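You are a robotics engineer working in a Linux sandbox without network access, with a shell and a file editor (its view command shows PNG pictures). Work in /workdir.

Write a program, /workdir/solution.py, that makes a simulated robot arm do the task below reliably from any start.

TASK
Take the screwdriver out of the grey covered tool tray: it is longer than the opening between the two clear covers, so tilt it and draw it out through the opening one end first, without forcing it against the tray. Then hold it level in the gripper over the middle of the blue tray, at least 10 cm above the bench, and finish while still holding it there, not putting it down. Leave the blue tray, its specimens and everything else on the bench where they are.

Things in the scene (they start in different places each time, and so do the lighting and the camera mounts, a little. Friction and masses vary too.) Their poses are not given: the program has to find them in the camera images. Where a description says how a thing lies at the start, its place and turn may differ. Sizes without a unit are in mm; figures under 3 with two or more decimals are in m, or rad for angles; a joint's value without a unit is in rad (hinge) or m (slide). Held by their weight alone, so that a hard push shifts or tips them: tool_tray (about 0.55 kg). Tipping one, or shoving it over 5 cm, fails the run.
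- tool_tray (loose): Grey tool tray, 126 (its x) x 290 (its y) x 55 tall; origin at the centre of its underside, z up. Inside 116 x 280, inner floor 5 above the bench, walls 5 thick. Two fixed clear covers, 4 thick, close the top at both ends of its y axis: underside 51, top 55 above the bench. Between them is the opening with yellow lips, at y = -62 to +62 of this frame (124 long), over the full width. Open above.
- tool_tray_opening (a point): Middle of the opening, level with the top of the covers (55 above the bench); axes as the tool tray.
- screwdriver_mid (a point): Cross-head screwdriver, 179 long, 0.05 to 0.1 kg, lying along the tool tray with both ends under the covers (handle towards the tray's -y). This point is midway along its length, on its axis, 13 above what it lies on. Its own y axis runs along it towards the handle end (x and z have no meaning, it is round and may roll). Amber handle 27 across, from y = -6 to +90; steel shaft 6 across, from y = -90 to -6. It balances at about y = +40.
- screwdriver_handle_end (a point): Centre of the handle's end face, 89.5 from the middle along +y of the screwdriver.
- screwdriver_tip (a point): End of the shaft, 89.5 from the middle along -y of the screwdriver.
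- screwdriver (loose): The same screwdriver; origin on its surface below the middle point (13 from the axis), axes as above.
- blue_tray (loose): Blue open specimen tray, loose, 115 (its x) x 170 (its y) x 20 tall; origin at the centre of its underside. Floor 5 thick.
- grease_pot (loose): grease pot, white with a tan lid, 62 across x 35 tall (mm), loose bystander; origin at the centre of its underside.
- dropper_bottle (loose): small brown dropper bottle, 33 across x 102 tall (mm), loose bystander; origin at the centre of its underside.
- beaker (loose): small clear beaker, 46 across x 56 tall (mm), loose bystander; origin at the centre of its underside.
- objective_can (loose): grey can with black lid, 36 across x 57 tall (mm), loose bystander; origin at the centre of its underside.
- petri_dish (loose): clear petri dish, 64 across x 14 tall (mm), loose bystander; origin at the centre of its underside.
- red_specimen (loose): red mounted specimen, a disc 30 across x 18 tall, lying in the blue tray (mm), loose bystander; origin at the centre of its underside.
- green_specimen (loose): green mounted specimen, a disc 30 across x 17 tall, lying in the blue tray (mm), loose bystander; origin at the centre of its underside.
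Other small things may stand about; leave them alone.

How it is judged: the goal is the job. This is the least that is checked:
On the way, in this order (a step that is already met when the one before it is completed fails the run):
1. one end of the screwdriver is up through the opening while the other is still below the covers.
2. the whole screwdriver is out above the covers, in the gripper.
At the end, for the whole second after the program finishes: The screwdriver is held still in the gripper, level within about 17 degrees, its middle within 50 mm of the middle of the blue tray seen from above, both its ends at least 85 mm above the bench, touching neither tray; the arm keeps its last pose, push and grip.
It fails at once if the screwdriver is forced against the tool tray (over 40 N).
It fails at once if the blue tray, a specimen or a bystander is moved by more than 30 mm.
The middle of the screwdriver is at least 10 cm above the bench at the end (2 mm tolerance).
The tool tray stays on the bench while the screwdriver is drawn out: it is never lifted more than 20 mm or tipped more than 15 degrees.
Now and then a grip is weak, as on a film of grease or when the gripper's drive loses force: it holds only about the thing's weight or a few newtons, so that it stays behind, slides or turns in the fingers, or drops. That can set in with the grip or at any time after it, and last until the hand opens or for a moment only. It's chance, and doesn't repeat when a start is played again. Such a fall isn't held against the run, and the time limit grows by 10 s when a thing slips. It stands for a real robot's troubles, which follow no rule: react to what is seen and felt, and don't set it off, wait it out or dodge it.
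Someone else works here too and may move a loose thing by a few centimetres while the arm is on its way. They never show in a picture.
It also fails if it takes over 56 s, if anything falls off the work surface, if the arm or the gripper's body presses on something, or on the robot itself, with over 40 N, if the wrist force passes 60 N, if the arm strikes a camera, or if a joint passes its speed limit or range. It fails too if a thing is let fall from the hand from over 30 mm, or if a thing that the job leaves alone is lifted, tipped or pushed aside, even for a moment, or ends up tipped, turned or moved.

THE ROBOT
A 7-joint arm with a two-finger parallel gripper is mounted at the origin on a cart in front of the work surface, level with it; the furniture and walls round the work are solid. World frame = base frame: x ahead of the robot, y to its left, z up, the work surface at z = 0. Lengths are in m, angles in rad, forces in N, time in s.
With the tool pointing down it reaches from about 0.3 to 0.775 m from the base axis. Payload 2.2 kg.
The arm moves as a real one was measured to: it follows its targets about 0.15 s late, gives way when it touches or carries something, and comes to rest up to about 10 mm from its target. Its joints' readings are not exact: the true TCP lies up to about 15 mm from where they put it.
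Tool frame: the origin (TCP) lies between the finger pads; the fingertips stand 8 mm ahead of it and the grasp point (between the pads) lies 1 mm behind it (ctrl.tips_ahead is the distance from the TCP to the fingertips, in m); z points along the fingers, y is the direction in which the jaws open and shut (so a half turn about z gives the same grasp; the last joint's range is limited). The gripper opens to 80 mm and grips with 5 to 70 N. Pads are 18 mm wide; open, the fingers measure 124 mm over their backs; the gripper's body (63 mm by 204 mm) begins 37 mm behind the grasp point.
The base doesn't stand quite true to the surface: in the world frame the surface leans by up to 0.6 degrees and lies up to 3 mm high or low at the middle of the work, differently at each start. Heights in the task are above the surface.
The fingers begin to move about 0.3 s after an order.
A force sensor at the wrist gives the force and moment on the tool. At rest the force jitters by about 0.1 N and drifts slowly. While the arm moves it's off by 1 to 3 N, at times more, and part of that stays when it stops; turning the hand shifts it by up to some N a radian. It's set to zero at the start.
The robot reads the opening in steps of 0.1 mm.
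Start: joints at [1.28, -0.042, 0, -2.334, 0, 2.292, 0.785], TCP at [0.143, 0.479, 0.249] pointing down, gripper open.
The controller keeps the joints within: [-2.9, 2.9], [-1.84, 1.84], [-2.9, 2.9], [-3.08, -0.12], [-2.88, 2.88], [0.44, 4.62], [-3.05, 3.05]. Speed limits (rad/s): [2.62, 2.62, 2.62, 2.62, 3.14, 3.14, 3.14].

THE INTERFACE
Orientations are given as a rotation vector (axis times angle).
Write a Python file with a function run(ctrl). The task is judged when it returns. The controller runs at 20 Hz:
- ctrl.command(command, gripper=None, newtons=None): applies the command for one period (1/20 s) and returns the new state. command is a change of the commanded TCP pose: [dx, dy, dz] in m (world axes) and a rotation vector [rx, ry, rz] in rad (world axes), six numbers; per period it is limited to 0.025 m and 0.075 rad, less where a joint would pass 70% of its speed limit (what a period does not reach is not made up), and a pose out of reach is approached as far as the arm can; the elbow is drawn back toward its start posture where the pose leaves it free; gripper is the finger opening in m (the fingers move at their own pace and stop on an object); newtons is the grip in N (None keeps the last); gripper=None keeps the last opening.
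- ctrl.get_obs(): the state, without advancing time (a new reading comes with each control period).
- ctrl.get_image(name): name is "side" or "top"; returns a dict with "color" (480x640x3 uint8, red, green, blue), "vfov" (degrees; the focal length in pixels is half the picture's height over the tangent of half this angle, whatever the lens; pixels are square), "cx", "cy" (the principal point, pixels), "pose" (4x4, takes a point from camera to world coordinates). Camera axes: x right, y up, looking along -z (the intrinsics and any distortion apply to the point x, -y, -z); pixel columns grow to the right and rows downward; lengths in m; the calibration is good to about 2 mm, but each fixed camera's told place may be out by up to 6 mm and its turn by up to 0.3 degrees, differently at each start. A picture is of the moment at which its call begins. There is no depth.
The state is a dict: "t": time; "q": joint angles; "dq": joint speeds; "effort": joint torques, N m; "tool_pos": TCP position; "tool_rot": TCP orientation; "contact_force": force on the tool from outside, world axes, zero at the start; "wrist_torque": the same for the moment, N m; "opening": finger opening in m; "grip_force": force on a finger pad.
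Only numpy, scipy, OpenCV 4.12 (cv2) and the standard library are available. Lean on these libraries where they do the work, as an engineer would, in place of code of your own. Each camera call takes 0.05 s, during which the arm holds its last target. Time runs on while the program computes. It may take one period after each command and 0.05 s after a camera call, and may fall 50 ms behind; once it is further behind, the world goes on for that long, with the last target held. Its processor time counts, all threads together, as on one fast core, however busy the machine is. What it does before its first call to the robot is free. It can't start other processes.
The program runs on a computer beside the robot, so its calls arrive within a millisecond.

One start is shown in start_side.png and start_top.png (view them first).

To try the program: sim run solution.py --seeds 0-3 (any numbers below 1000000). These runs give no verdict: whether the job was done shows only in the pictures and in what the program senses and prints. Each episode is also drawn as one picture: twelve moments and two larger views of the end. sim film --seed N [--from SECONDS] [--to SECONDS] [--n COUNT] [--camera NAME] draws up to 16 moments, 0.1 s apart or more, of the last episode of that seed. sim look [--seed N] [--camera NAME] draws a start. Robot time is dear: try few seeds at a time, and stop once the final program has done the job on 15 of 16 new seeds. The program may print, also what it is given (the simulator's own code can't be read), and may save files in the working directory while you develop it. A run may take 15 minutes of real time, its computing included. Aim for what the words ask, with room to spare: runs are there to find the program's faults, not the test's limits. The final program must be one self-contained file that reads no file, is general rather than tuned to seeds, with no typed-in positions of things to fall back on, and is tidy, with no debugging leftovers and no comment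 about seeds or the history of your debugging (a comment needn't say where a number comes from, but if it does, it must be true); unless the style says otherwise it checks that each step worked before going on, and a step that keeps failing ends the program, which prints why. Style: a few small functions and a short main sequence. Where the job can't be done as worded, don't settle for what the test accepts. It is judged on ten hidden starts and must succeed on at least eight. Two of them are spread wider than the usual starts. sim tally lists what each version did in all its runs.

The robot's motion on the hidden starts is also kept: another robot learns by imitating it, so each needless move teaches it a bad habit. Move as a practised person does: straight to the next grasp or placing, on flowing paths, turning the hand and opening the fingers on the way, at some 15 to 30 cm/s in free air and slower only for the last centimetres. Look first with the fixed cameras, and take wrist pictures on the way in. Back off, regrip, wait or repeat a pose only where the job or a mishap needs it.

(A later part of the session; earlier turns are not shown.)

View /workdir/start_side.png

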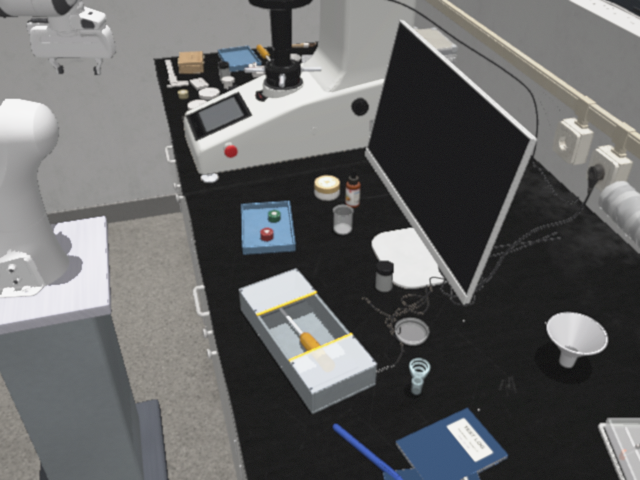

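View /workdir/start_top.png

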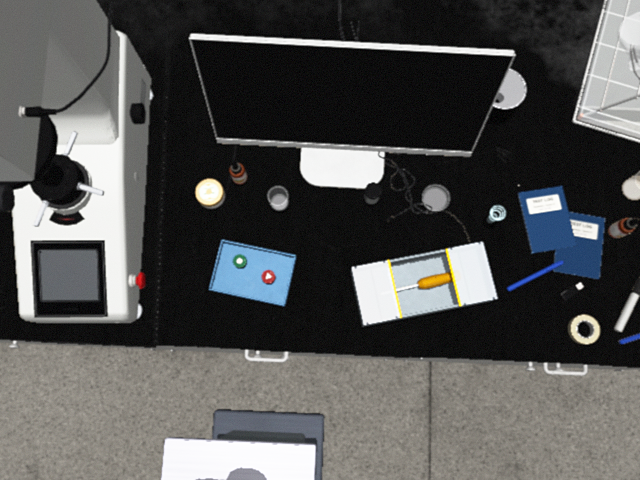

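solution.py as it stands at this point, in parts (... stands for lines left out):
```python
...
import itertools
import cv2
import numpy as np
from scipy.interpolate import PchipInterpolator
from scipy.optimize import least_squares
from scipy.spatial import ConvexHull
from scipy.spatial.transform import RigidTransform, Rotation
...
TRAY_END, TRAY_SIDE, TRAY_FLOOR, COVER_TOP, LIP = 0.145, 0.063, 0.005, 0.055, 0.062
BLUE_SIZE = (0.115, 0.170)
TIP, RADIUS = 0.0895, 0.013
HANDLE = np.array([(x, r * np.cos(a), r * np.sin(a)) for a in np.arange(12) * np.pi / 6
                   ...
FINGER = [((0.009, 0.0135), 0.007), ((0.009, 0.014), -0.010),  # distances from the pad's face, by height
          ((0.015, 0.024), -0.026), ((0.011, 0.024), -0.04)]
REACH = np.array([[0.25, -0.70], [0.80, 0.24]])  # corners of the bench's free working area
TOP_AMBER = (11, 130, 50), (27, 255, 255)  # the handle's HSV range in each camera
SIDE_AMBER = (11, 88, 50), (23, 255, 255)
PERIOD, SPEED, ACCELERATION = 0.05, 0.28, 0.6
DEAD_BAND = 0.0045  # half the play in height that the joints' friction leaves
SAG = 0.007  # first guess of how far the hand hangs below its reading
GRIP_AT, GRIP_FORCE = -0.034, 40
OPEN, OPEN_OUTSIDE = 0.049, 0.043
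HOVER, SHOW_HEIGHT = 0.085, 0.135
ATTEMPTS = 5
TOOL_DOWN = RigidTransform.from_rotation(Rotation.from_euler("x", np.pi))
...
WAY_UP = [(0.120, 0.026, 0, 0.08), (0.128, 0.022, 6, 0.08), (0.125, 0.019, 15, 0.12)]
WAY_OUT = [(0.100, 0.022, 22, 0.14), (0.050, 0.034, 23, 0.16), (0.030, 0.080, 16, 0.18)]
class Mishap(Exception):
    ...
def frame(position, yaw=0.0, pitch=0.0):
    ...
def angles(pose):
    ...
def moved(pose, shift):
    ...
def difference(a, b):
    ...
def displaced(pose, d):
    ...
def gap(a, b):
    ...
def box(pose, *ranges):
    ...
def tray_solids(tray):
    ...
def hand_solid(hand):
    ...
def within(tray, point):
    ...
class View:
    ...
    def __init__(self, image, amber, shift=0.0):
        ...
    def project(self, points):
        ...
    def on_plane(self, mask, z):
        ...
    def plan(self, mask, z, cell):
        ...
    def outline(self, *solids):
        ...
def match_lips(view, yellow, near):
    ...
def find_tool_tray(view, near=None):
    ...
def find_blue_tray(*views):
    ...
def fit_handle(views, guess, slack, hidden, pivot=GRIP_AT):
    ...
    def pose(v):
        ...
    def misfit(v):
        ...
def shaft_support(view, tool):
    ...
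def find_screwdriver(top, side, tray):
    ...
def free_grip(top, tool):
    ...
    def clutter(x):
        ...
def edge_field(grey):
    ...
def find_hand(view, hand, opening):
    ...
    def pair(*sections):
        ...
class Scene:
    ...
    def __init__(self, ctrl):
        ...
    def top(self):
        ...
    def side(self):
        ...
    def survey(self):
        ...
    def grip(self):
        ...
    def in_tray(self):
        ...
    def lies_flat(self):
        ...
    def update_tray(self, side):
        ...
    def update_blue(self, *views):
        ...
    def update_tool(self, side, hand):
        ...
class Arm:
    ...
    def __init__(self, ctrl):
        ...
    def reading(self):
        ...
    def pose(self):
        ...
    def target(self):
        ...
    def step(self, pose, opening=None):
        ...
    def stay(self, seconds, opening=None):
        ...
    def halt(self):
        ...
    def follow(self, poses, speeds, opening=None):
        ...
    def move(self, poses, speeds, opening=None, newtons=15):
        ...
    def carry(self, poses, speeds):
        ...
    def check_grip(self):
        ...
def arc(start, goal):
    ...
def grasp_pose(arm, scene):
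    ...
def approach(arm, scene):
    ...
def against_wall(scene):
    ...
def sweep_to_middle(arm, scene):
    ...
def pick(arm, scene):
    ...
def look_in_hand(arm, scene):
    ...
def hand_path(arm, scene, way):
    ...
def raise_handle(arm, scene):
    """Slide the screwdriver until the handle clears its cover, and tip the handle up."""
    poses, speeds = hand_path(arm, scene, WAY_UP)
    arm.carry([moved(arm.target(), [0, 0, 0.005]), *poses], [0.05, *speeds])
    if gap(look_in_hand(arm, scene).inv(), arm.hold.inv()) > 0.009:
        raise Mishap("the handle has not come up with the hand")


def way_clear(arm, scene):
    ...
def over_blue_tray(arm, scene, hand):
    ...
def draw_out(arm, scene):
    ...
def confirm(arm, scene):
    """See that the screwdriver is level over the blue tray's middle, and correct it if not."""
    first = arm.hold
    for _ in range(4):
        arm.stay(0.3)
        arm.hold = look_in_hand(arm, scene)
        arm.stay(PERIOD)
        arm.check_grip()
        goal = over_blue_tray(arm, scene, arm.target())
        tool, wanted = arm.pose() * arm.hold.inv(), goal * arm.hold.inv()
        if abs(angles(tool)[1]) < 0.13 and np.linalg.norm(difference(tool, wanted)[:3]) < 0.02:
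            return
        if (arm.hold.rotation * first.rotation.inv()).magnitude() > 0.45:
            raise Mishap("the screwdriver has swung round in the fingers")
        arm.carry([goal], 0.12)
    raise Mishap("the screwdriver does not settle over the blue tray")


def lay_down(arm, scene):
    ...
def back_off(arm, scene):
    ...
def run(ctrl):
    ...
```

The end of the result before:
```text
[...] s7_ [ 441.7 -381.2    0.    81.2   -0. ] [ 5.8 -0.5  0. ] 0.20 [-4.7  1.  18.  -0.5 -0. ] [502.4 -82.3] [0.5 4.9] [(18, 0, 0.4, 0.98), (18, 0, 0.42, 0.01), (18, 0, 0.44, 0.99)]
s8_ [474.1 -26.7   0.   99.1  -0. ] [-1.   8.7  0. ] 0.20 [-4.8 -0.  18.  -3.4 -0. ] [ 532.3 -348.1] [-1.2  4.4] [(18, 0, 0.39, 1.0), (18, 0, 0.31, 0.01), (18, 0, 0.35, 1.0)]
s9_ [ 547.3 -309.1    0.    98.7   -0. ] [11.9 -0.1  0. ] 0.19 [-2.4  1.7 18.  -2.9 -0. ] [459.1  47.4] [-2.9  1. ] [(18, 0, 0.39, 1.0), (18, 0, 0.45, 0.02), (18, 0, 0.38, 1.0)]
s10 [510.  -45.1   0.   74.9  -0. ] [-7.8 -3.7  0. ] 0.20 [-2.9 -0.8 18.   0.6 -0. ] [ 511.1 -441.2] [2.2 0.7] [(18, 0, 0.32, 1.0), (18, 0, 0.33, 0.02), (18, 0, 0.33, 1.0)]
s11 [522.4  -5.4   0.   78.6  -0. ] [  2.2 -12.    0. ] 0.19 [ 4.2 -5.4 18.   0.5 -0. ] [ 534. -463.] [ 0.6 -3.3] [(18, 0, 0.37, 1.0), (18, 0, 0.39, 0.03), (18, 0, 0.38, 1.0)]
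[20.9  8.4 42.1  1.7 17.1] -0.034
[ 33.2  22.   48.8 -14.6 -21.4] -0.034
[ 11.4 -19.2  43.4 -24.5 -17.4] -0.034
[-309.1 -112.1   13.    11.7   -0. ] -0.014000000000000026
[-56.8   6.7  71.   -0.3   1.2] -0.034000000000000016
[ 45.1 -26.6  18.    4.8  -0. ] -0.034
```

```bash
cd /workdir; sed -i 's/abs(angles(tool)\[1\]) < 0.13/abs(angles(tool)[1]) < 0.155/; s/arm.hold.inv()) > 0.009/arm.hold.inv()) > 0.010/' solution.py; cat -n solution.py; awk 'length>120' solution.py
```

```text
     1	"""Draw the screwdriver out of the covered tool tray and hold it level over the blue tray.
     2	
     3	Frames: the tool tray's x axis runs along its length; the screwdriver's origin is its middle
     4	and its x axis points to the tip. The top camera defines the world: the side camera is tied
     5	to it on the tray's lips, and the hand by its outline in the side camera and a touch of the tray floor.
     6	"""
     7	import itertools
     8	
     9	import cv2
    10	import numpy as np
    11	from scipy.interpolate import PchipInterpolator
    12	from scipy.optimize import least_squares
    13	from scipy.spatial import ConvexHull
    14	from scipy.spatial.transform import RigidTransform, Rotation
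    15	
    16	cv2.setNumThreads(1)
    17	
    18	TRAY_END, TRAY_SIDE, TRAY_FLOOR, COVER_TOP, LIP = 0.145, 0.063, 0.005, 0.055, 0.062
    19	BLUE_SIZE = (0.115, 0.170)
    20	TIP, RADIUS = 0.0895, 0.013
    21	HANDLE = np.array([(x, r * np.cos(a), r * np.sin(a)) for a in np.arange(12) * np.pi / 6
    22	                   for x, r in ((0.006, 0.006), (-0.006, 0.012), (-0.028, 0.0133), (-0.085, 0.011), (-TIP, 0.007))])
    23	FINGER = [((0.009, 0.0135), 0.007), ((0.009, 0.014), -0.010),  # distances from the pad's face, by height
    24	          ((0.015, 0.024), -0.026), ((0.011, 0.024), -0.04)]
    25	REACH = np.array([[0.25, -0.70], [0.80, 0.24]])  # corners of the bench's free working area
    26	TOP_AMBER = (11, 130, 50), (27, 255, 255)  # the handle's HSV range in each camera
    27	SIDE_AMBER = (11, 88, 50), (23, 255, 255)
    28	
    29	PERIOD, SPEED, ACCELERATION = 0.05, 0.28, 0.6
    30	DEAD_BAND = 0.0045  # half the play in height that the joints' friction leaves
    31	SAG = 0.007  # first guess of how far the hand hangs below its reading
    32	GRIP_AT, GRIP_FORCE = -0.034, 40
    33	OPEN, OPEN_OUTSIDE = 0.049, 0.043
    34	HOVER, SHOW_HEIGHT = 0.085, 0.135
    35	ATTEMPTS = 5
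    36	TOOL_DOWN = RigidTransform.from_rotation(Rotation.from_euler("x", np.pi))
    37	
    38	# Ways through the tool tray: the tip's place along it, its height, the tilt in degrees, the speed.
    39	WAY_UP = [(0.120, 0.026, 0, 0.08), (0.128, 0.022, 6, 0.08), (0.125, 0.019, 15, 0.12)]
    40	WAY_OUT = [(0.100, 0.022, 22, 0.14), (0.050, 0.034, 23, 0.16), (0.030, 0.080, 16, 0.18)]
    41	
    42	
    43	class Mishap(Exception):
    44	    """A step did not work."""
    45	
    46	
    47	# Geometry
    48	
    49	def frame(position, yaw=0.0, pitch=0.0):
    50	    """Frame whose x axis has the heading `yaw` and dips by `pitch`."""
    51	    return RigidTransform.from_components(position, Rotation.from_euler("ZY", [yaw, pitch]))
    52	
    53	
    54	def angles(pose):
    55	    """Heading and dip of a frame's x axis."""
    56	    x, y, z = pose.rotation.apply([1, 0, 0])
    57	    return np.arctan2(y, x), -np.arcsin(z)
    58	
    59	
    60	def moved(pose, shift):
    61	    return RigidTransform.from_translation(shift) * pose
    62	
    63	
    64	def difference(a, b):
    65	    return np.r_[a.translation - b.translation, (a.rotation * b.rotation.inv()).as_rotvec()]
    66	
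    67	
    68	def displaced(pose, d):
    69	    return RigidTransform.from_components(pose.translation + d[:3], Rotation.from_rotvec(d[3:]) * pose.rotation)
    70	
    71	
    72	def gap(a, b):
    73	    """Largest distance between like points of the handle in two poses of the screwdriver."""
    74	    return np.linalg.norm(a.apply(HANDLE) - b.apply(HANDLE), axis=1).max()
    75	
    76	
    77	def box(pose, *ranges):
    78	    return pose.apply(np.array(list(itertools.product(*ranges)), float))
    79	
    80	
    81	def tray_solids(tray):
    82	    covers = [box(tray, (s * (LIP - 0.002), s * TRAY_END), (-TRAY_SIDE, TRAY_SIDE), (COVER_TOP,)) for s in (-1, 1)]
    83	    return covers + [box(tray, (-LIP, LIP), (s * TRAY_SIDE,), (0, COVER_TOP)) for s in (-1, 1)]
    84	
    85	
    86	def hand_solid(hand):
    87	    return np.vstack([box(hand, (-0.017, 0.017), (-0.091, 0.091), (-0.039,)),
    88	                      box(hand, (-0.02, 0.02), (-0.1, 0.1), (-0.051, -0.1))])
    89	
    90	
    91	def within(tray, point):
    92	    """Whether a point is inside the tool tray."""
    93	    return np.all(abs(tray.inv().apply(point)) < (TRAY_END, TRAY_SIDE, COVER_TOP))
    94	
    95	
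    96	# Vision
    97	
    98	class View:
    99	    """One picture, its projection and its amber pixels; `shift` corrects the camera's told place."""
   100	
   101	    def __init__(self, image, amber, shift=0.0):
   102	        self.rgb = image["color"]
   103	        self.hsv = cv2.cvtColor(self.rgb, cv2.COLOR_RGB2HSV)
   104	        pose = np.array(image["pose"])
   105	        pose[:3, 3] += shift
   106	        f = self.hsv.shape[0] / 2 / np.tan(np.radians(image["vfov"]) / 2)
   107	        lens = np.array([[f, 0, -image["cx"]], [0, -f, -image["cy"]], [0, 0, -1]])
   108	        self.matrix = lens @ np.linalg.inv(pose)[:3]
   109	        self.eye = pose[:3, 3]
   110	        self.amber = cv2.morphologyEx(cv2.inRange(self.hsv, *amber), cv2.MORPH_OPEN,
   111	                                      cv2.getStructuringElement(cv2.MORPH_ELLIPSE, (5, 5)))
   112	
   113	    def project(self, points):
   114	        p = points @ self.matrix[:, :3].T + self.matrix[:, 3]
   115	        return p[..., :2] / p[..., 2:]
   116	
   117	    def on_plane(self, mask, z):
   118	        """The mask's pixels as points at height z."""
   119	        rows, columns = np.nonzero(mask)
   120	        rays = np.c_[columns, rows, np.ones(len(rows))] @ np.linalg.inv(self.matrix[:, :3]).T
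   121	        return self.eye + rays * (z - self.eye[2]) / rays[:, 2:]
   122	
   123	    def plan(self, mask, z, cell):
   124	        """The mask as a map of the bench at height z."""
   125	        grid = np.array([[cell, 0, REACH[0, 0]], [0, cell, REACH[0, 1]], [0, 0, z], [0, 0, 1]])
   126	        size = tuple(np.round((REACH[1] - REACH[0]) / cell).astype(int))
   127	        return cv2.warpPerspective(mask, self.matrix @ grid, size, flags=cv2.INTER_LINEAR | cv2.WARP_INVERSE_MAP)
   128	
   129	    def outline(self, *solids):
   130	        """Mask of the pixels covered by convex solids, each given by its corners."""
   131	        mask = np.zeros(self.hsv.shape[:2], np.uint8)
   132	        for corners in solids:
   133	            hull = cv2.convexHull(np.round(self.project(corners) * 16).astype(np.int32))
   134	            cv2.fillConvexPoly(mask, hull, 255, shift=4)
   135	        return mask
   136	
   137	
   138	def match_lips(view, yellow, near):
   139	    """Rough frame of the tool tray: the best match of two parallel lips on the map."""
   140	    cell = 0.004
   141	    plan = cv2.GaussianBlur(view.plan(yellow, COVER_TOP, cell).astype(np.float32), None, 1.2)
   142	    cells = np.dstack(np.meshgrid(*map(np.arange, plan.shape[::-1]))) * cell + REACH[0]
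   143	    allowed, yaws = 1, np.radians(np.arange(0, 180, 5))
   144	    if near is not None:
   145	        allowed = np.linalg.norm(cells - near.translation[:2], axis=-1) < 0.07
   146	        yaws = angles(near)[0] + np.radians(np.arange(-20, 21, 5))
   147	    matches = []
   148	    for yaw in yaws:
   149	        lips = box(frame([0, 0, 0], yaw), (-LIP, LIP), np.linspace(-LIP, LIP, 21), (0,))
   150	        kernel = np.zeros((49, 49), np.float32)
   151	        kernel[tuple(np.round(lips[:, 1::-1] / cell + 24).astype(int).T)] = 1
   152	        _, score, _, (i, j) = cv2.minMaxLoc(cv2.filter2D(plan, -1, kernel, borderType=cv2.BORDER_CONSTANT) * allowed)
   153	        matches.append((score, *cells[j, i], yaw))
   154	    _, x, y, yaw = max(matches)
   155	    return frame([x, y, 0], yaw)
   156	
   157	
   158	def find_tool_tray(view, near=None):
   159	    """Frame of the tool tray, from those of its yellow lips that show from end to end."""
   160	    red, green, blue = cv2.split(view.rgb)
   161	    ridge = cv2.morphologyEx(cv2.subtract(cv2.min(red, green), blue), cv2.MORPH_TOPHAT, np.ones((7, 7), np.uint8))
   162	    strong = np.uint8(ridge > np.maximum(18, 0.45 * cv2.dilate(ridge, None))) * 255
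   163	    yellow = strong & cv2.inRange(view.hsv, (19, 25, 60), (40, 255, 255)) & ~cv2.dilate(view.amber, None, iterations=2)
   164	    rough = match_lips(view, yellow, near)
   165	    points = rough.inv().apply(view.on_plane(yellow, COVER_TOP))
   166	    fits = []
   167	    for side in (-1, 1):
   168	        x, y, _ = points[(abs(points[:, 0] - side * LIP) < 0.014) & (abs(points[:, 1]) < 0.075)].T
   169	        if len(y) > 40 and abs(np.ptp(y) - 2 * TRAY_SIDE) < 0.009:
   170	            slope, at = np.polyfit(y, x, 1)
   171	            middle = (y.min() + y.max()) / 2
   172	            fits.append([at + slope * middle - side * (LIP + 0.001), middle + side * LIP * slope, -slope])
   173	    if not fits:
   174	        raise Mishap("the tool tray's lips are not in sight")
   175	    x, y, yaw = np.mean(fits, axis=0)
   176	    return rough * frame([x, y, 0], yaw)
   177	
   178	
   179	def find_blue_tray(*views):
   180	    """Middle of the blue tray in the first view that shows all of its outline, or None."""
   181	    cell = 0.002
   182	    for view in views:
   183	        plan = view.plan(cv2.inRange(view.hsv, (96, 60, 60), (107, 128, 255)), 0.011, cell)
   184	        plan = cv2.morphologyEx(cv2.inRange(plan, 128, 255), cv2.MORPH_OPEN, np.ones((5, 5), np.uint8))
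   185	        for contour in cv2.findContours(plan, cv2.RETR_EXTERNAL, cv2.CHAIN_APPROX_SIMPLE)[0]:
   186	            middle, size, _ = cv2.minAreaRect(contour)
   187	            excess = np.sort(size) * cell - BLUE_SIZE
   188	            if excess.min() > -0.012 and excess.max() < 0.04 and cv2.contourArea(contour) > 0.6 * np.prod(size):
   189	                return REACH[0] + np.array(middle) * cell
   190	    return None
   191	
   192	
   193	def fit_handle(views, guess, slack, hidden, pivot=GRIP_AT):
   194	    """Screwdriver pose that fits the amber outlines, and the misfit in pixels.
   195	
   196	    `slack` is how far x, y, z, yaw and pitch may be from the guess, turning about the point
   197	    `pivot` on its axis. Where an outline meets a `hidden` solid, the handle may go on behind it.
   198	    """
   199	    edges = []
   200	    for view in views:
   201	        near = cv2.dilate(view.outline(guess.apply(HANDLE)), np.ones((41, 41), np.uint8))
   202	        contours = cv2.findContours(view.amber & near, cv2.RETR_EXTERNAL, cv2.CHAIN_APPROX_NONE)[0]
   203	        if contours:
   204	            pixels = max(contours, key=cv2.contourArea)[:, 0]
   205	            cut = cv2.dilate(view.outline(*hidden), None, iterations=2)[pixels[:, 1], pixels[:, 0]] > 0
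   206	            edges.append((view, pixels, cut))
   207	    if not edges:
   208	        return guess, np.inf
   209	
   210	    def pose(v):
   211	        x, y, z, yaw, pitch = v * slack
   212	        return guess * frame([pivot + x, y, z], yaw, pitch) * frame([-pivot, 0, 0])
   213	
   214	    def misfit(v):
   215	        solid, parts = pose(v).apply(HANDLE), [v]
   216	        for view, pixels, cut in edges:
   217	            lines = ConvexHull(view.project(solid)).equations
   218	            outside = (pixels @ lines[:, :2].T + lines[:, 2]).max(axis=1) + 0.5
   219	            parts.append(np.arcsinh(np.where(cut, np.maximum(outside, 0), outside)))
   220	        return np.concatenate(parts)
   221	
   222	    fit = least_squares(misfit, np.zeros(5), max_nfev=20, ftol=1e-3)
   223	    return pose(fit.x), np.sqrt(np.mean(fit.fun[5:] ** 2))
   224	
   225	
   226	def shaft_support(view, tool):
   227	    """How much of a thin bright line shows where this pose has its shaft, from 0 to 1."""
   228	    grid = box(tool, np.linspace(0.012, 0.05, 12), np.linspace(-0.009, 0.009, 7), (0,))
   229	    pixels = view.project(grid).reshape(12, 7, 2).astype(np.float32)
   230	    grey = cv2.remap(view.hsv[..., 2].astype(np.float32), pixels, None, cv2.INTER_LINEAR)
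   231	    return np.clip((grey[:, 2:5].max(axis=1) - grey[:, [0, 6]].max(axis=1)) / 15, 0, 1).mean()
   232	
   233	
   234	def find_screwdriver(top, side, tray):
   235	    """Pose of the screwdriver wherever it lies or leans."""
   236	    count, labels, stats, _ = cv2.connectedComponentsWithStats(
   237	        top.amber & top.outline(box(frame([0, 0, 0]), *REACH.T, (0,))))
   238	    if count < 2 or stats[1:, cv2.CC_STAT_AREA].max() < 100:
   239	        raise Mishap("the screwdriver is not in sight")
   240	    blob = labels == 1 + stats[1:, cv2.CC_STAT_AREA].argmax()
   241	    hidden, fits = tray_solids(tray), []
   242	    lying = RADIUS + (TRAY_FLOOR if within(tray, top.on_plane(blob, RADIUS).mean(axis=0)) else 0)
   243	    for z, pitch in ((lying, 0), (0.05, 0.3), (0.035, -0.3), (0.06, 0)):
   244	        points, raised = top.on_plane(blob, z), z != lying
   245	        x, y, _ = cv2.PCACompute(points, None)[1][0]
   246	        for yaw in np.arctan2([y, -y], [x, -x]):
   247	            guess = frame(points.mean(axis=0), yaw, pitch) * frame([0.038, 0, 0])
   248	            tool, misfit = fit_handle([top, side], guess, (0.03, 0.02, 0.02 * raised, 0.2, 0.15 * raised), hidden)
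   249	            fits.append((misfit + 0.4 * raised - 0.5 * shaft_support(top, tool), tool))
   250	        cost, tool = min(fits, key=lambda fit: fit[0])
   251	        if cost < 0.15:
   252	            break
   253	    if cost > 1.7:
   254	        raise Mishap("the screwdriver's pose is unclear")
   255	    if tool.apply([GRIP_AT, 0, 0])[2] < lying + 0.008:
   256	        flat = frame([*tool.translation[:2], lying], angles(tool)[0])
   257	        tool, _ = fit_handle([top], flat, (0.02, 0.02, 0, 0.1, 0), hidden)
   258	    return tool
   259	
   260	
   261	def free_grip(top, tool):
   262	    """Place along the handle where the fingers would come down on the plainest ground."""
   263	    edges = cv2.morphologyEx(top.rgb, cv2.MORPH_GRADIENT, np.ones((3, 3), np.uint8)).max(axis=2)
   264	
   265	    def clutter(x):
   266	        ground = top.outline(*[box(tool, (x - 0.012, x + 0.012), (s * 0.022, s * 0.037), (0,)) for s in (-1, 1)])
   267	        return cv2.mean(edges, ground)[0] + 150 * abs(x - GRIP_AT)
   268	
   269	    return min(np.arange(-0.064, -0.012, 0.005), key=clutter)
   270	
   271	
   272	def edge_field(grey):
   273	    """Orientation of a picture's edges, whichever side is the brighter and nearly however faint."""
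   274	    dx, dy = (cv2.Sobel(grey, cv2.CV_32F, *order, scale=1 / 8) for order in ((1, 0), (0, 1)))
   275	    return np.dstack([dx * dx - dy * dy, 2 * dx * dy]) / (0.04 ** 2 + dx * dx + dy * dy)[..., None]
   276	
   277	
   278	def find_hand(view, hand, opening):
   279	    """Shift, square to the line of sight, from `hand` to where the hand is seen; zero if unclear."""
   280	    def pair(*sections):
   281	        return view.outline(*[np.vstack([box(hand, (-0.009, 0.009), s * (opening / 2 + np.array(across)), (z,))
< truncated lines 282-378 >
...st is the one the arm should be at by now
   379	
   380	    def reading(self):
   381	        return RigidTransform.from_components(self.state["tool_pos"], Rotation.from_rotvec(self.state["tool_rot"]))
   382	
   383	    def pose(self):
   384	        self.state = self.ctrl.get_obs()
   385	        return moved(self.reading(), self.offset)
   386	
   387	    def target(self):
   388	        return moved(self.targets[-1], self.offset)
   389	
   390	    def step(self, pose, opening=None):
   391	        self.targets = self.targets[1:] + [moved(pose, -self.offset)]
   392	        limit = np.repeat([0.025, 0.08], 3)
   393	        self.trim = np.clip(self.trim + 0.1 * difference(self.targets[0], self.reading()), -limit, limit)
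   394	        rise = self.targets[-1].translation[2] - self.targets[-2].translation[2]
   395	        self.slack = np.clip(self.slack + 3 * rise, -DEAD_BAND, DEAD_BAND)
   396	        wanted = moved(displaced(self.targets[-1], self.trim), [0, 0, self.slack])
   397	        change = difference(wanted, self.sent)
   398	        change /= max(1, np.linalg.norm(change[:3]) / 0.02, np.linalg.norm(change[3:]) / 0.06)
   399	        self.state = self.ctrl.command(change, opening, GRIP_FORCE)
   400	        self.sent = displaced(self.sent, change)
   401	
   402	    def stay(self, seconds, opening=None):
   403	        for _ in range(round(seconds / PERIOD)):
   404	            self.step(self.target(), opening)
   405	
   406	    def halt(self):
   407	        """Stop where the arm is, and stop bearing down."""
   408	        self.targets = [self.reading()] * 5
   409	        self.slack = DEAD_BAND
   410	
   411	    def follow(self, poses, speeds, opening=None):
   412	        """Move through the poses, yielding after each period."""
   413	        start, weight = self.target(), np.repeat([1, 0.22], 3)
   414	        knots = np.array([difference(p, start) for p in [start, *poses]]) * weight
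   415	        chord = np.r_[0, np.cumsum(np.linalg.norm(np.diff(knots, axis=0), axis=1) + 1e-5)]
   416	        curve = PchipInterpolator(chord, knots)
   417	        u = np.linspace(0, chord[-1], 300)
   418	        s = np.r_[0, np.cumsum(np.linalg.norm(np.diff(curve(u), axis=0), axis=1) + 1e-9)]
   419	        limit = np.broadcast_to(speeds, len(poses))[np.searchsorted(chord[1:-1], u)] ** 2
   420	        limit = np.minimum(limit, 1.5 * ACCELERATION / (np.linalg.norm(curve(u, 2), axis=1) + 1e-6))
   421	        limit[[0, -1]] = 0
   422	        v = np.sqrt((limit + 2 * ACCELERATION * abs(s[:, None] - s)).min(axis=1))
   423	        t = np.r_[0, np.cumsum(2 * np.diff(s) / (v[1:] + v[:-1]))]
   424	        for here in np.interp(np.arange(PERIOD, t[-1] + PERIOD, PERIOD), t, u):
   425	            self.step(displaced(start, curve(here) / weight), opening)
   426	            yield
   427	
   428	    def move(self, poses, speeds, opening=None, newtons=15):
   429	        """Move through the poses, but stop and return True if the force changes by `newtons`."""
   430	        rest = self.state["contact_force"]
   431	        for _ in self.follow(poses, speeds, opening):
   432	            if np.linalg.norm(self.state["contact_force"] - rest) > newtons:
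   433	                self.halt()
   434	                return True
   435	        return False
   436	
   437	    def carry(self, poses, speeds):
   438	        """Move through the poses, but raise if the handle leaves the pads or meets resistance."""
   439	        rest = self.state["contact_force"]
   440	        for _ in self.follow(poses, speeds):
   441	            self.check_grip()
   442	            if np.linalg.norm(self.state["contact_force"] - rest) > 12:
   443	                raise Mishap("the screwdriver is caught")
   444	
   445	    def check_grip(self):
   446	        if not 0.0245 < self.state["opening"] < 0.031:
   447	            raise Mishap("the handle is not between the pads")
   448	
   449	
   450	def arc(start, goal):
   451	    """Path that sets off level, bows clear of the robot's base and comes down on the goal."""
   452	    d = difference(goal, start)
   453	    along = 1 - np.linspace(1, 0, 9)[1:] ** 2
   454	    path = [displaced(start, d * [h, h, f ** 2, h, h, h]) for h, f in zip(along, np.linspace(0, 1, 9)[1:])]
   455	    radii = [np.hypot(*p.translation[:2]) for p in [start, *path]]
   456	    bow = max(0, min(0.42, radii[0], radii[-1]) - min(radii))
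   457	    outward = (start.translation + goal.translation) * [1, 1, 0]
   458	    outward /= np.linalg.norm(outward)
   459	    return [moved(p, outward * bow * 4 * h * (1 - h)) for p, h in zip(path, along)]
   460	
   461	
   462	# The steps of the job
   463	
   464	def grasp_pose(arm, scene):
   465	    """Grasp of the handle that is nearer the wrist's starting turn and spares the tray's walls."""
   466	    grasps = [scene.grip() * frame([0, 0, 0], turn) * TOOL_DOWN for turn in (0, np.pi)]
   467	    grasp = min(grasps, key=lambda g: np.linalg.norm(difference(g, arm.home)[3:]))
   468	    if scene.in_tray():
   469	        along, across, z = scene.tray.inv().apply(grasp.translation)
   470	        place = [np.clip(along, -0.042, 0.042), np.clip(0.45 * across, -0.016, 0.016), z]
   471	        grasp = moved(grasp, scene.tray.apply(place) - grasp.translation)
   472	    return grasp
   473	
   474	
   475	def approach(arm, scene):
   476	    """Bring the open hand over the handle; returns the side camera's line of sight to it."""
   477	    opening = OPEN if scene.in_tray() else OPEN_OUTSIDE
   478	    for _ in range(3):
   479	        aim = scene.tool
   480	        if arm.move(arc(arm.target(), moved(grasp_pose(arm, scene), [0, 0, HOVER])), SPEED, opening):
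   481	            raise Mishap("the hand met something on its way")
   482	        hand, side = arm.pose(), scene.side()
   483	        arm.offset += find_hand(side, hand, arm.state["opening"])
   484	        if scene.in_tray() and scene.lies_flat():
   485	            scene.update_tool(side, arm.pose())
   486	        if gap(scene.tool, aim) < 0.015:
   487	            return hand.translation - side.eye
   488	    raise Mishap("the screwdriver does not stay in its place")
   489	
   490	
   491	def against_wall(scene):
   492	    """Whether the handle has rolled so near a wall of the tool tray that no finger fits beside it."""
   493	    return scene.in_tray() and abs((scene.tray.inv() * scene.grip()).translation[1]) > 0.019
   494	
   495	
   496	def sweep_to_middle(arm, scene):
   497	    """Hook a fingertip over the handle and roll it away from the wall."""
   498	    approach(arm, scene)
   499	    along, across, _ = (scene.tray.inv() * scene.grip()).translation
   500	    hook = RigidTransform.from_components(scene.tray.apply([along, np.copysign(0.016, across), 0.028]),
   501	                                          arm.target().rotation)
   502	    arm.move([moved(hook, [0, 0, z]) for z in (0.05, 0.02, 0)], [0.12, 0.12, 0.03], newtons=4)
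   503	    inward = scene.tray.rotation.apply([0, -np.copysign(0.024, across), 0])
   504	    arm.move([moved(arm.target(), inward - [0, 0, 0.004])], 0.035)
   505	
   506	
   507	def pick(arm, scene):
   508	    """Grip the handle. Where it lies on a floor, a light touch of that floor gives the height."""
   509	    on_floor = scene.lies_flat()
   510	    if on_floor:
   511	        arm.offset = np.array([0, 0, -SAG])
   512	    sight = approach(arm, scene)
   513	    grasp = grasp_pose(arm, scene)
   514	    path = [moved(grasp, [0, 0, z]) for z in (0.05, 0.012, -0.025 if on_floor else -0.002)]
   515	    touched = arm.move(path, [0.16, 0.13, 0.035], newtons=5)
   516	    error = grasp.translation[2] - RADIUS + arm.ctrl.tips_ahead - arm.pose().translation[2]
   517	    if error < -0.015 or (on_floor and not touched):
   518	        raise Mishap("the fingers did not get down beside the handle")
   519	    if on_floor:
   520	        arm.offset += sight * error / sight[2]
   521	        arm.move([moved(grasp, [0, 0, -0.0025])], 0.06, 0.0)
   522	    arm.stay(PERIOD, 0.0)
   523	    scene.update_blue(scene.top())
   524	    for _ in range(20):
   525	        arm.stay(PERIOD)
   526	        if arm.state["grip_force"] > 0.7 * GRIP_FORCE:
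   527	            break
   528	    arm.check_grip()
   529	    place = scene.tool.inv().apply(arm.pose().translation) * [1, 0, 1]
   530	    arm.hold = RigidTransform.from_components(place, (scene.tool.inv() * grasp).rotation)
   531	
   532	
   533	def look_in_hand(arm, scene):
   534	    """The hold as the side camera sees it; the same picture updates the blue tray's place."""
   535	    hand, side = arm.pose(), scene.side()
   536	    scene.update_blue(side)
   537	    shift = find_hand(side, hand, arm.state["opening"])
   538	    if np.linalg.norm(shift) < 0.012:
   539	        hand = moved(hand, shift)
   540	    seen, misfit = fit_handle([side], hand * arm.hold.inv(), (0.001, 0.002, 0.0005, 0.004, 0.3),
   541	                              tray_solids(scene.tray)[:2] + [hand_solid(hand)], arm.hold.translation[0])
   542	    if misfit > 1.5:
   543	        raise Mishap("the screwdriver is not seen in the hand")
   544	    return seen.inv() * hand
   545	
   546	
   547	def hand_path(arm, scene, way):
   548	    """Hand poses and speeds that take the screwdriver along a way through the tool tray."""
   549	    poses = [scene.tray * frame([x, 0, z], 0, np.radians(tilt)) * frame([-TIP, 0, 0]) * arm.hold
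   550	             for x, z, tilt, _ in way]
   551	    return poses, [speed for *_, speed in way]
   552	
   553	
   554	def raise_handle(arm, scene):
   555	    """Slide the screwdriver until the handle clears its cover, and tip the handle up."""
   556	    poses, speeds = hand_path(arm, scene, WAY_UP)
   557	    arm.carry([moved(arm.target(), [0, 0, 0.005]), *poses], [0.05, *speeds])
   558	    if gap(look_in_hand(arm, scene).inv(), arm.hold.inv()) > 0.010:
   559	        raise Mishap("the handle has not come up with the hand")
   560	
   561	
   562	def way_clear(arm, scene):
   563	    """Hand poses and speeds that lift a fallen screwdriver clear, its low end through the opening."""
   564	    low, high = sorted(scene.tool.apply([[-TIP, 0, 0], [TIP, 0, 0]]), key=lambda end: end[2])
   565	    covered = max(0, abs(scene.tray.inv().apply(low)[0]) - 0.04) if within(scene.tray, low) else 0
   566	    drawn = moved(arm.target(), (high - low) * covered / np.linalg.norm((high - low)[:2]) + [0, 0, 0.005])
   567	    return [drawn, moved(drawn, [0, 0, max(0.04, 0.12 - drawn.translation[2])])], [0.08, 0.15]
   568	
   569	
   570	def over_blue_tray(arm, scene, hand):
   571	    """Pose with `hand`'s heading that holds the screwdriver level over the blue tray's middle.
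   572	
   573	    At the very edge of the working area it gives way a little, to keep the tip inside it.
   574	    """
   575	    tool = frame([*scene.blue, SHOW_HEIGHT], angles(hand * arm.hold.inv())[0])
   576	    beyond = tool.apply([TIP, 0, 0])[1] + 0.022 - REACH[1, 1]
   577	    return moved(tool, [0, -np.clip(beyond, 0, 0.025), 0]) * arm.hold
   578	
   579	
   580	def draw_out(arm, scene):
   581	    """Take the screwdriver out and, levelling it on the way, across to the blue tray."""
   582	    if scene.in_tray() and scene.lies_flat():
   583	        raise_handle(arm, scene)
   584	        poses, speeds = hand_path(arm, scene, WAY_OUT)
   585	    else:
   586	        poses, speeds = way_clear(arm, scene)
   587	    goal = over_blue_tray(arm, scene, poses[-1])
   588	    clear = displaced(poses[-1], difference(goal, poses[-1]) * [0.2, 0.2, 0.9, 0.7, 0.7, 0.7])
   589	    arm.carry([*poses, clear, goal], [*speeds, 0.22, SPEED])
   590	
   591	
   592	def confirm(arm, scene):
   593	    """See that the screwdriver is level over the blue tray's middle, and correct it if not."""
   594	    first = arm.hold
   595	    for _ in range(4):
   596	        arm.stay(0.3)
   597	        arm.hold = look_in_hand(arm, scene)
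   598	        arm.stay(PERIOD)
   599	        arm.check_grip()
   600	        goal = over_blue_tray(arm, scene, arm.target())
   601	        tool, wanted = arm.pose() * arm.hold.inv(), goal * arm.hold.inv()
   602	        if abs(angles(tool)[1]) < 0.155 and np.linalg.norm(difference(tool, wanted)[:3]) < 0.02:
   603	            return
   604	        if (arm.hold.rotation * first.rotation.inv()).magnitude() > 0.45:
   605	            raise Mishap("the screwdriver has swung round in the fingers")
   606	        arm.carry([goal], 0.12)
   607	    raise Mishap("the screwdriver does not settle over the blue tray")
   608	
   609	
   610	def lay_down(arm, scene):
   611	    """Lower a badly held screwdriver back onto the tool tray's floor or, once out, onto a cover."""
   612	    hand = arm.pose()
   613	    if within(scene.tray, (hand * arm.hold.inv()).apply([TIP, 0, 0])):
   614	        poses, _ = hand_path(arm, scene, WAY_UP + WAY_OUT)
   615	        below = [p for p in poses[::-1] if p.translation[2] < hand.translation[2]]
   616	        arm.move([*below, moved(poses[0], [0, 0, -0.008])], 0.08, newtons=6)
   617	    else:
   618	        rest = scene.tray * frame([-0.06, 0, COVER_TOP + RADIUS]) * arm.hold
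   619	        arm.move([moved(hand, [0, 0, 0.02]), moved(rest, [0, 0, 0.07])], 0.2)
   620	        arm.move([moved(rest, [0, 0, z]) for z in (0.015, -0.01)], [0.08, 0.03], newtons=5)
   621	
   622	
   623	def back_off(arm, scene):
   624	    """After a mishap, free the hand and take it out of the cameras' way."""
   625	    arm.halt()
   626	    arm.stay(0.25)
   627	    if arm.hold is not None and arm.state["opening"] > 0.003:
   628	        lay_down(arm, scene)
   629	    if arm.state["opening"] > 0.003:
   630	        arm.stay(0.55, OPEN)
   631	    arm.hold = None
   632	    x, y, z = arm.target().translation
   633	    bearing = min(np.arctan2(y, x) + 0.65, 1.2)
   634	    lookout = RigidTransform.from_components([0.38 * np.cos(bearing), 0.38 * np.sin(bearing), 0.25], arm.home.rotation)
   635	    up = [moved(arm.target(), [0, 0, height - z]) for height in (0.10, 0.17) if height > z]
   636	    arm.move([*up, lookout], SPEED)
   637	
   638	
   639	def run(ctrl):
   640	    arm, scene = Arm(ctrl), Scene(ctrl)
   641	    for attempt in range(1, ATTEMPTS + 1):
   642	        try:
   643	            scene.survey()
   644	            if against_wall(scene):
   645	                sweep_to_middle(arm, scene)
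   646	                raise Mishap("the handle had to be rolled away from a wall first")
   647	            pick(arm, scene)
   648	            draw_out(arm, scene)
   649	            confirm(arm, scene)
   650	            print("Done: the screwdriver is held level over the blue tray.")
   651	            return
   652	        except Mishap as mishap:
   653	            print(f"Attempt {attempt} failed at {arm.state['t']:.1f} s: {mishap}.")
   654	            if scene.tool is not None:
   655	                back_off(arm, scene)
   656	    print("Giving up.")
```

```bash
cd /workdir; cat > fp.py <<'E'
import pickle,glob,sys
from solution import *
seen=set();out=[]
for f in sys.argv[1:]:
    log,pics=pickle.load(open(f,'rb'));v=View(pics[0][2],TOP_AMBER);T=find_tool_tray(v);key=tuple((T.translation*200).round())
    if key in seen or f[-7:-3] in('2305','2304','2308','2425'): continue
    seen.add(key)
    A=T.as_matrix()@np.array([[.001,0,-.17],[0,.001,-.19],[0,0,.057],[0,0,1]])
    r=cv2.warpPerspective(v.rgb[...,::-1].copy(),v.matrix@A,(340,380),flags=cv2.INTER_CUBIC|cv2.WARP_INVERSE_MAP)
    r=(255*(r/255)**.6).astype(np.uint8)
    cv2.rectangle(r,(170-75,190-105),(170+50,190+105),(0,0,255));out.append(r[:260])
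while len(out)%5: out.append(out[0]*0)
cv2.imwrite('z.png',np.vstack([np.hstack(out[i:i+5]) for i in range(0,len(out),5)]))
E
python3 fp.py dev/r_075[2-9]*.pk dev/r_08*.pk
```

View /workdir/z.png

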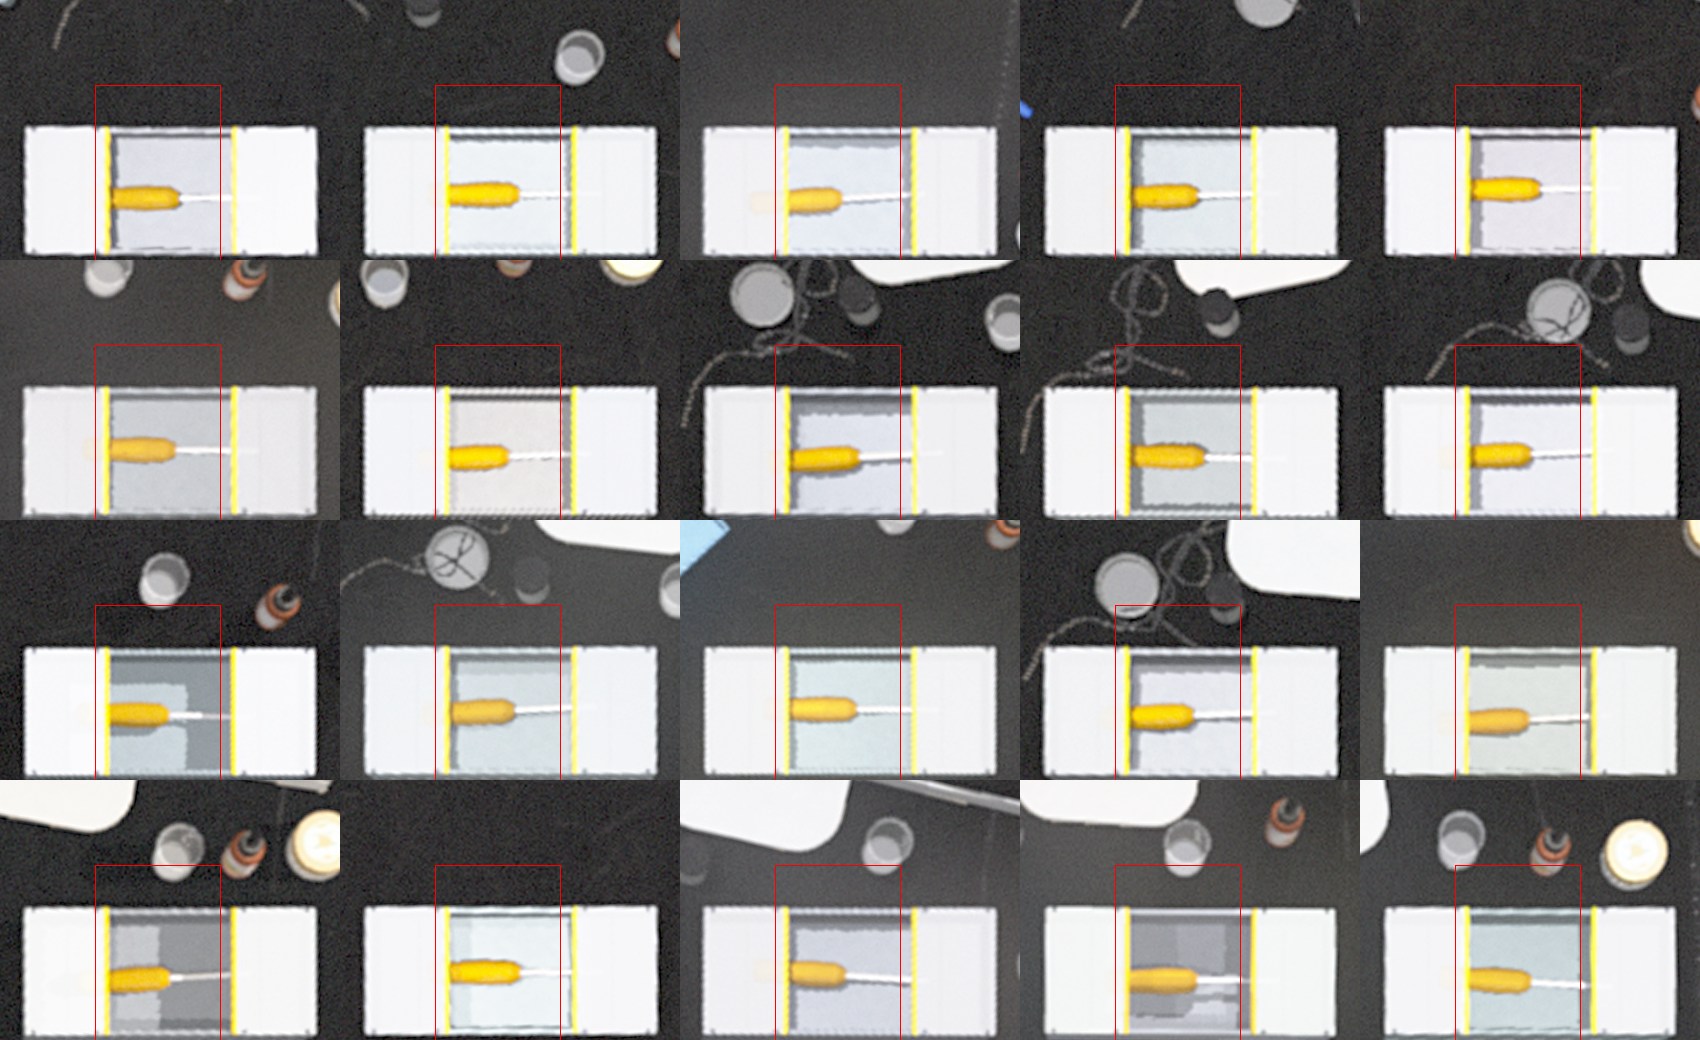

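```bash
cd /workdir; cat > df.py <<'E'
import pickle,sys
from solution import *
out=[]
for f in sys.argv[1:]:
    log,pics=pickle.load(open(f,'rb'));r=[]
    for n,sl in (('top',np.s_[130:370,140:540]),('side',np.s_[150:390,170:470])):
        p=[x[2]['color'] for x in pics if x[0]==n];a,b=(cv2.GaussianBlur(x.max(2),None,.7) for x in (p[0],p[-1]))
        r.append((255*(np.dstack([b,b,a])[sl]/255)**.6).astype(np.uint8))
    out.append(cv2.resize(np.hstack(r),None,fx=1.35,fy=1.35))
while len(out)%2: out.append(out[0]*0)
cv2.imwrite('z.png',np.vstack([np.hstack(out[i:i+2]) for i in range(0,len(out),2)]))
E
python3 df.py dev/r_080609_2666.pk dev/r_080556_2655.pk dev/r_080552_2661.pk dev/r_080331_2415.pk dev/r_080031_2113.pk dev/r_080234_2301.pk
python3 - <<'E'
s=open('solution.py').read()
def rep(a,b,n=1):
    global s
    assert s.count(a)==n,(a,s.count(a)); s=s.replace(a,b)
rep('''along a way through the tool tray."""
    poses = [scene.tray * frame([x, 0, z]''','''along a way through the tool tray.

    They keep a little to the robot's side, as the hand overhangs things standing behind the tray.
    """
    y = np.copysign(0.006, scene.tray.inv().translation[1])
    poses = [scene.tray * frame([x, y, z]''')
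rep('''The top camera defines the world: the side camera is tied
to it on the tray's lips, and the hand by its outline in the side camera and a touch of the tray floor.''','''The top camera defines the world. The side camera is tied
to it on the tray's lips; the hand, by its outline in the side camera and a touch of the floor.''')
rep("self.slack","self.lead",5)
rep('''def sweep_to_middle(arm, scene):
    """Hook a fingertip over the handle and roll it away from the wall."""''','''def sweep_to_middle(arm, scene):
    """Hook a fingertip over the handle, roll it away from the wall, and back off for a new look."""''')
rep('''[0, 0, 0.004])], 0.035)
''','''[0, 0, 0.004])], 0.035)
    back_off(arm, scene)
''')
rep('''                raise Mishap("the handle had to be rolled away from a wall first")
''','''                continue
''')
rep('''print("Giving up.")''','''print(f"Giving up: the screwdriver is not over the blue tray after {ATTEMPTS} attempts.")''')
rep('''def box(pose, *ranges):
''','''def box(pose, *ranges):
    """World points of all combinations of the given x, y and z values in a frame."""
''')
rep('''def tray_solids(tray):
''','''def tray_solids(tray):
    """Corners of the tool tray's two covers and two side walls."""
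''')
rep('''def hand_solid(hand):
''','''def hand_solid(hand):
    """Corners of the gripper's body."""
''')
rep('''def difference(a, b):
''','''def difference(a, b):
    """Shift and rotation vector, in world axes, that take pose b to pose a."""
''')
rep('''FINGER = [((0.009, 0.0135), 0.007), ((0.009, 0.014), -0.010),  # distances from the pad's face, by height
          ((0.015, 0.024), -0.026), ((0.011, 0.024), -0.04)]''','''# Sections of a finger: its span outward from the pad's face, and the tool z at which it has it.
FINGER = [((0.009, 0.0135), 0.007), ((0.009, 0.014), -0.010), ((0.015, 0.024), -0.026), ((0.011, 0.024), -0.04)]''')
open('solution.py','w').write(s)
E
```

View /workdir/z.png

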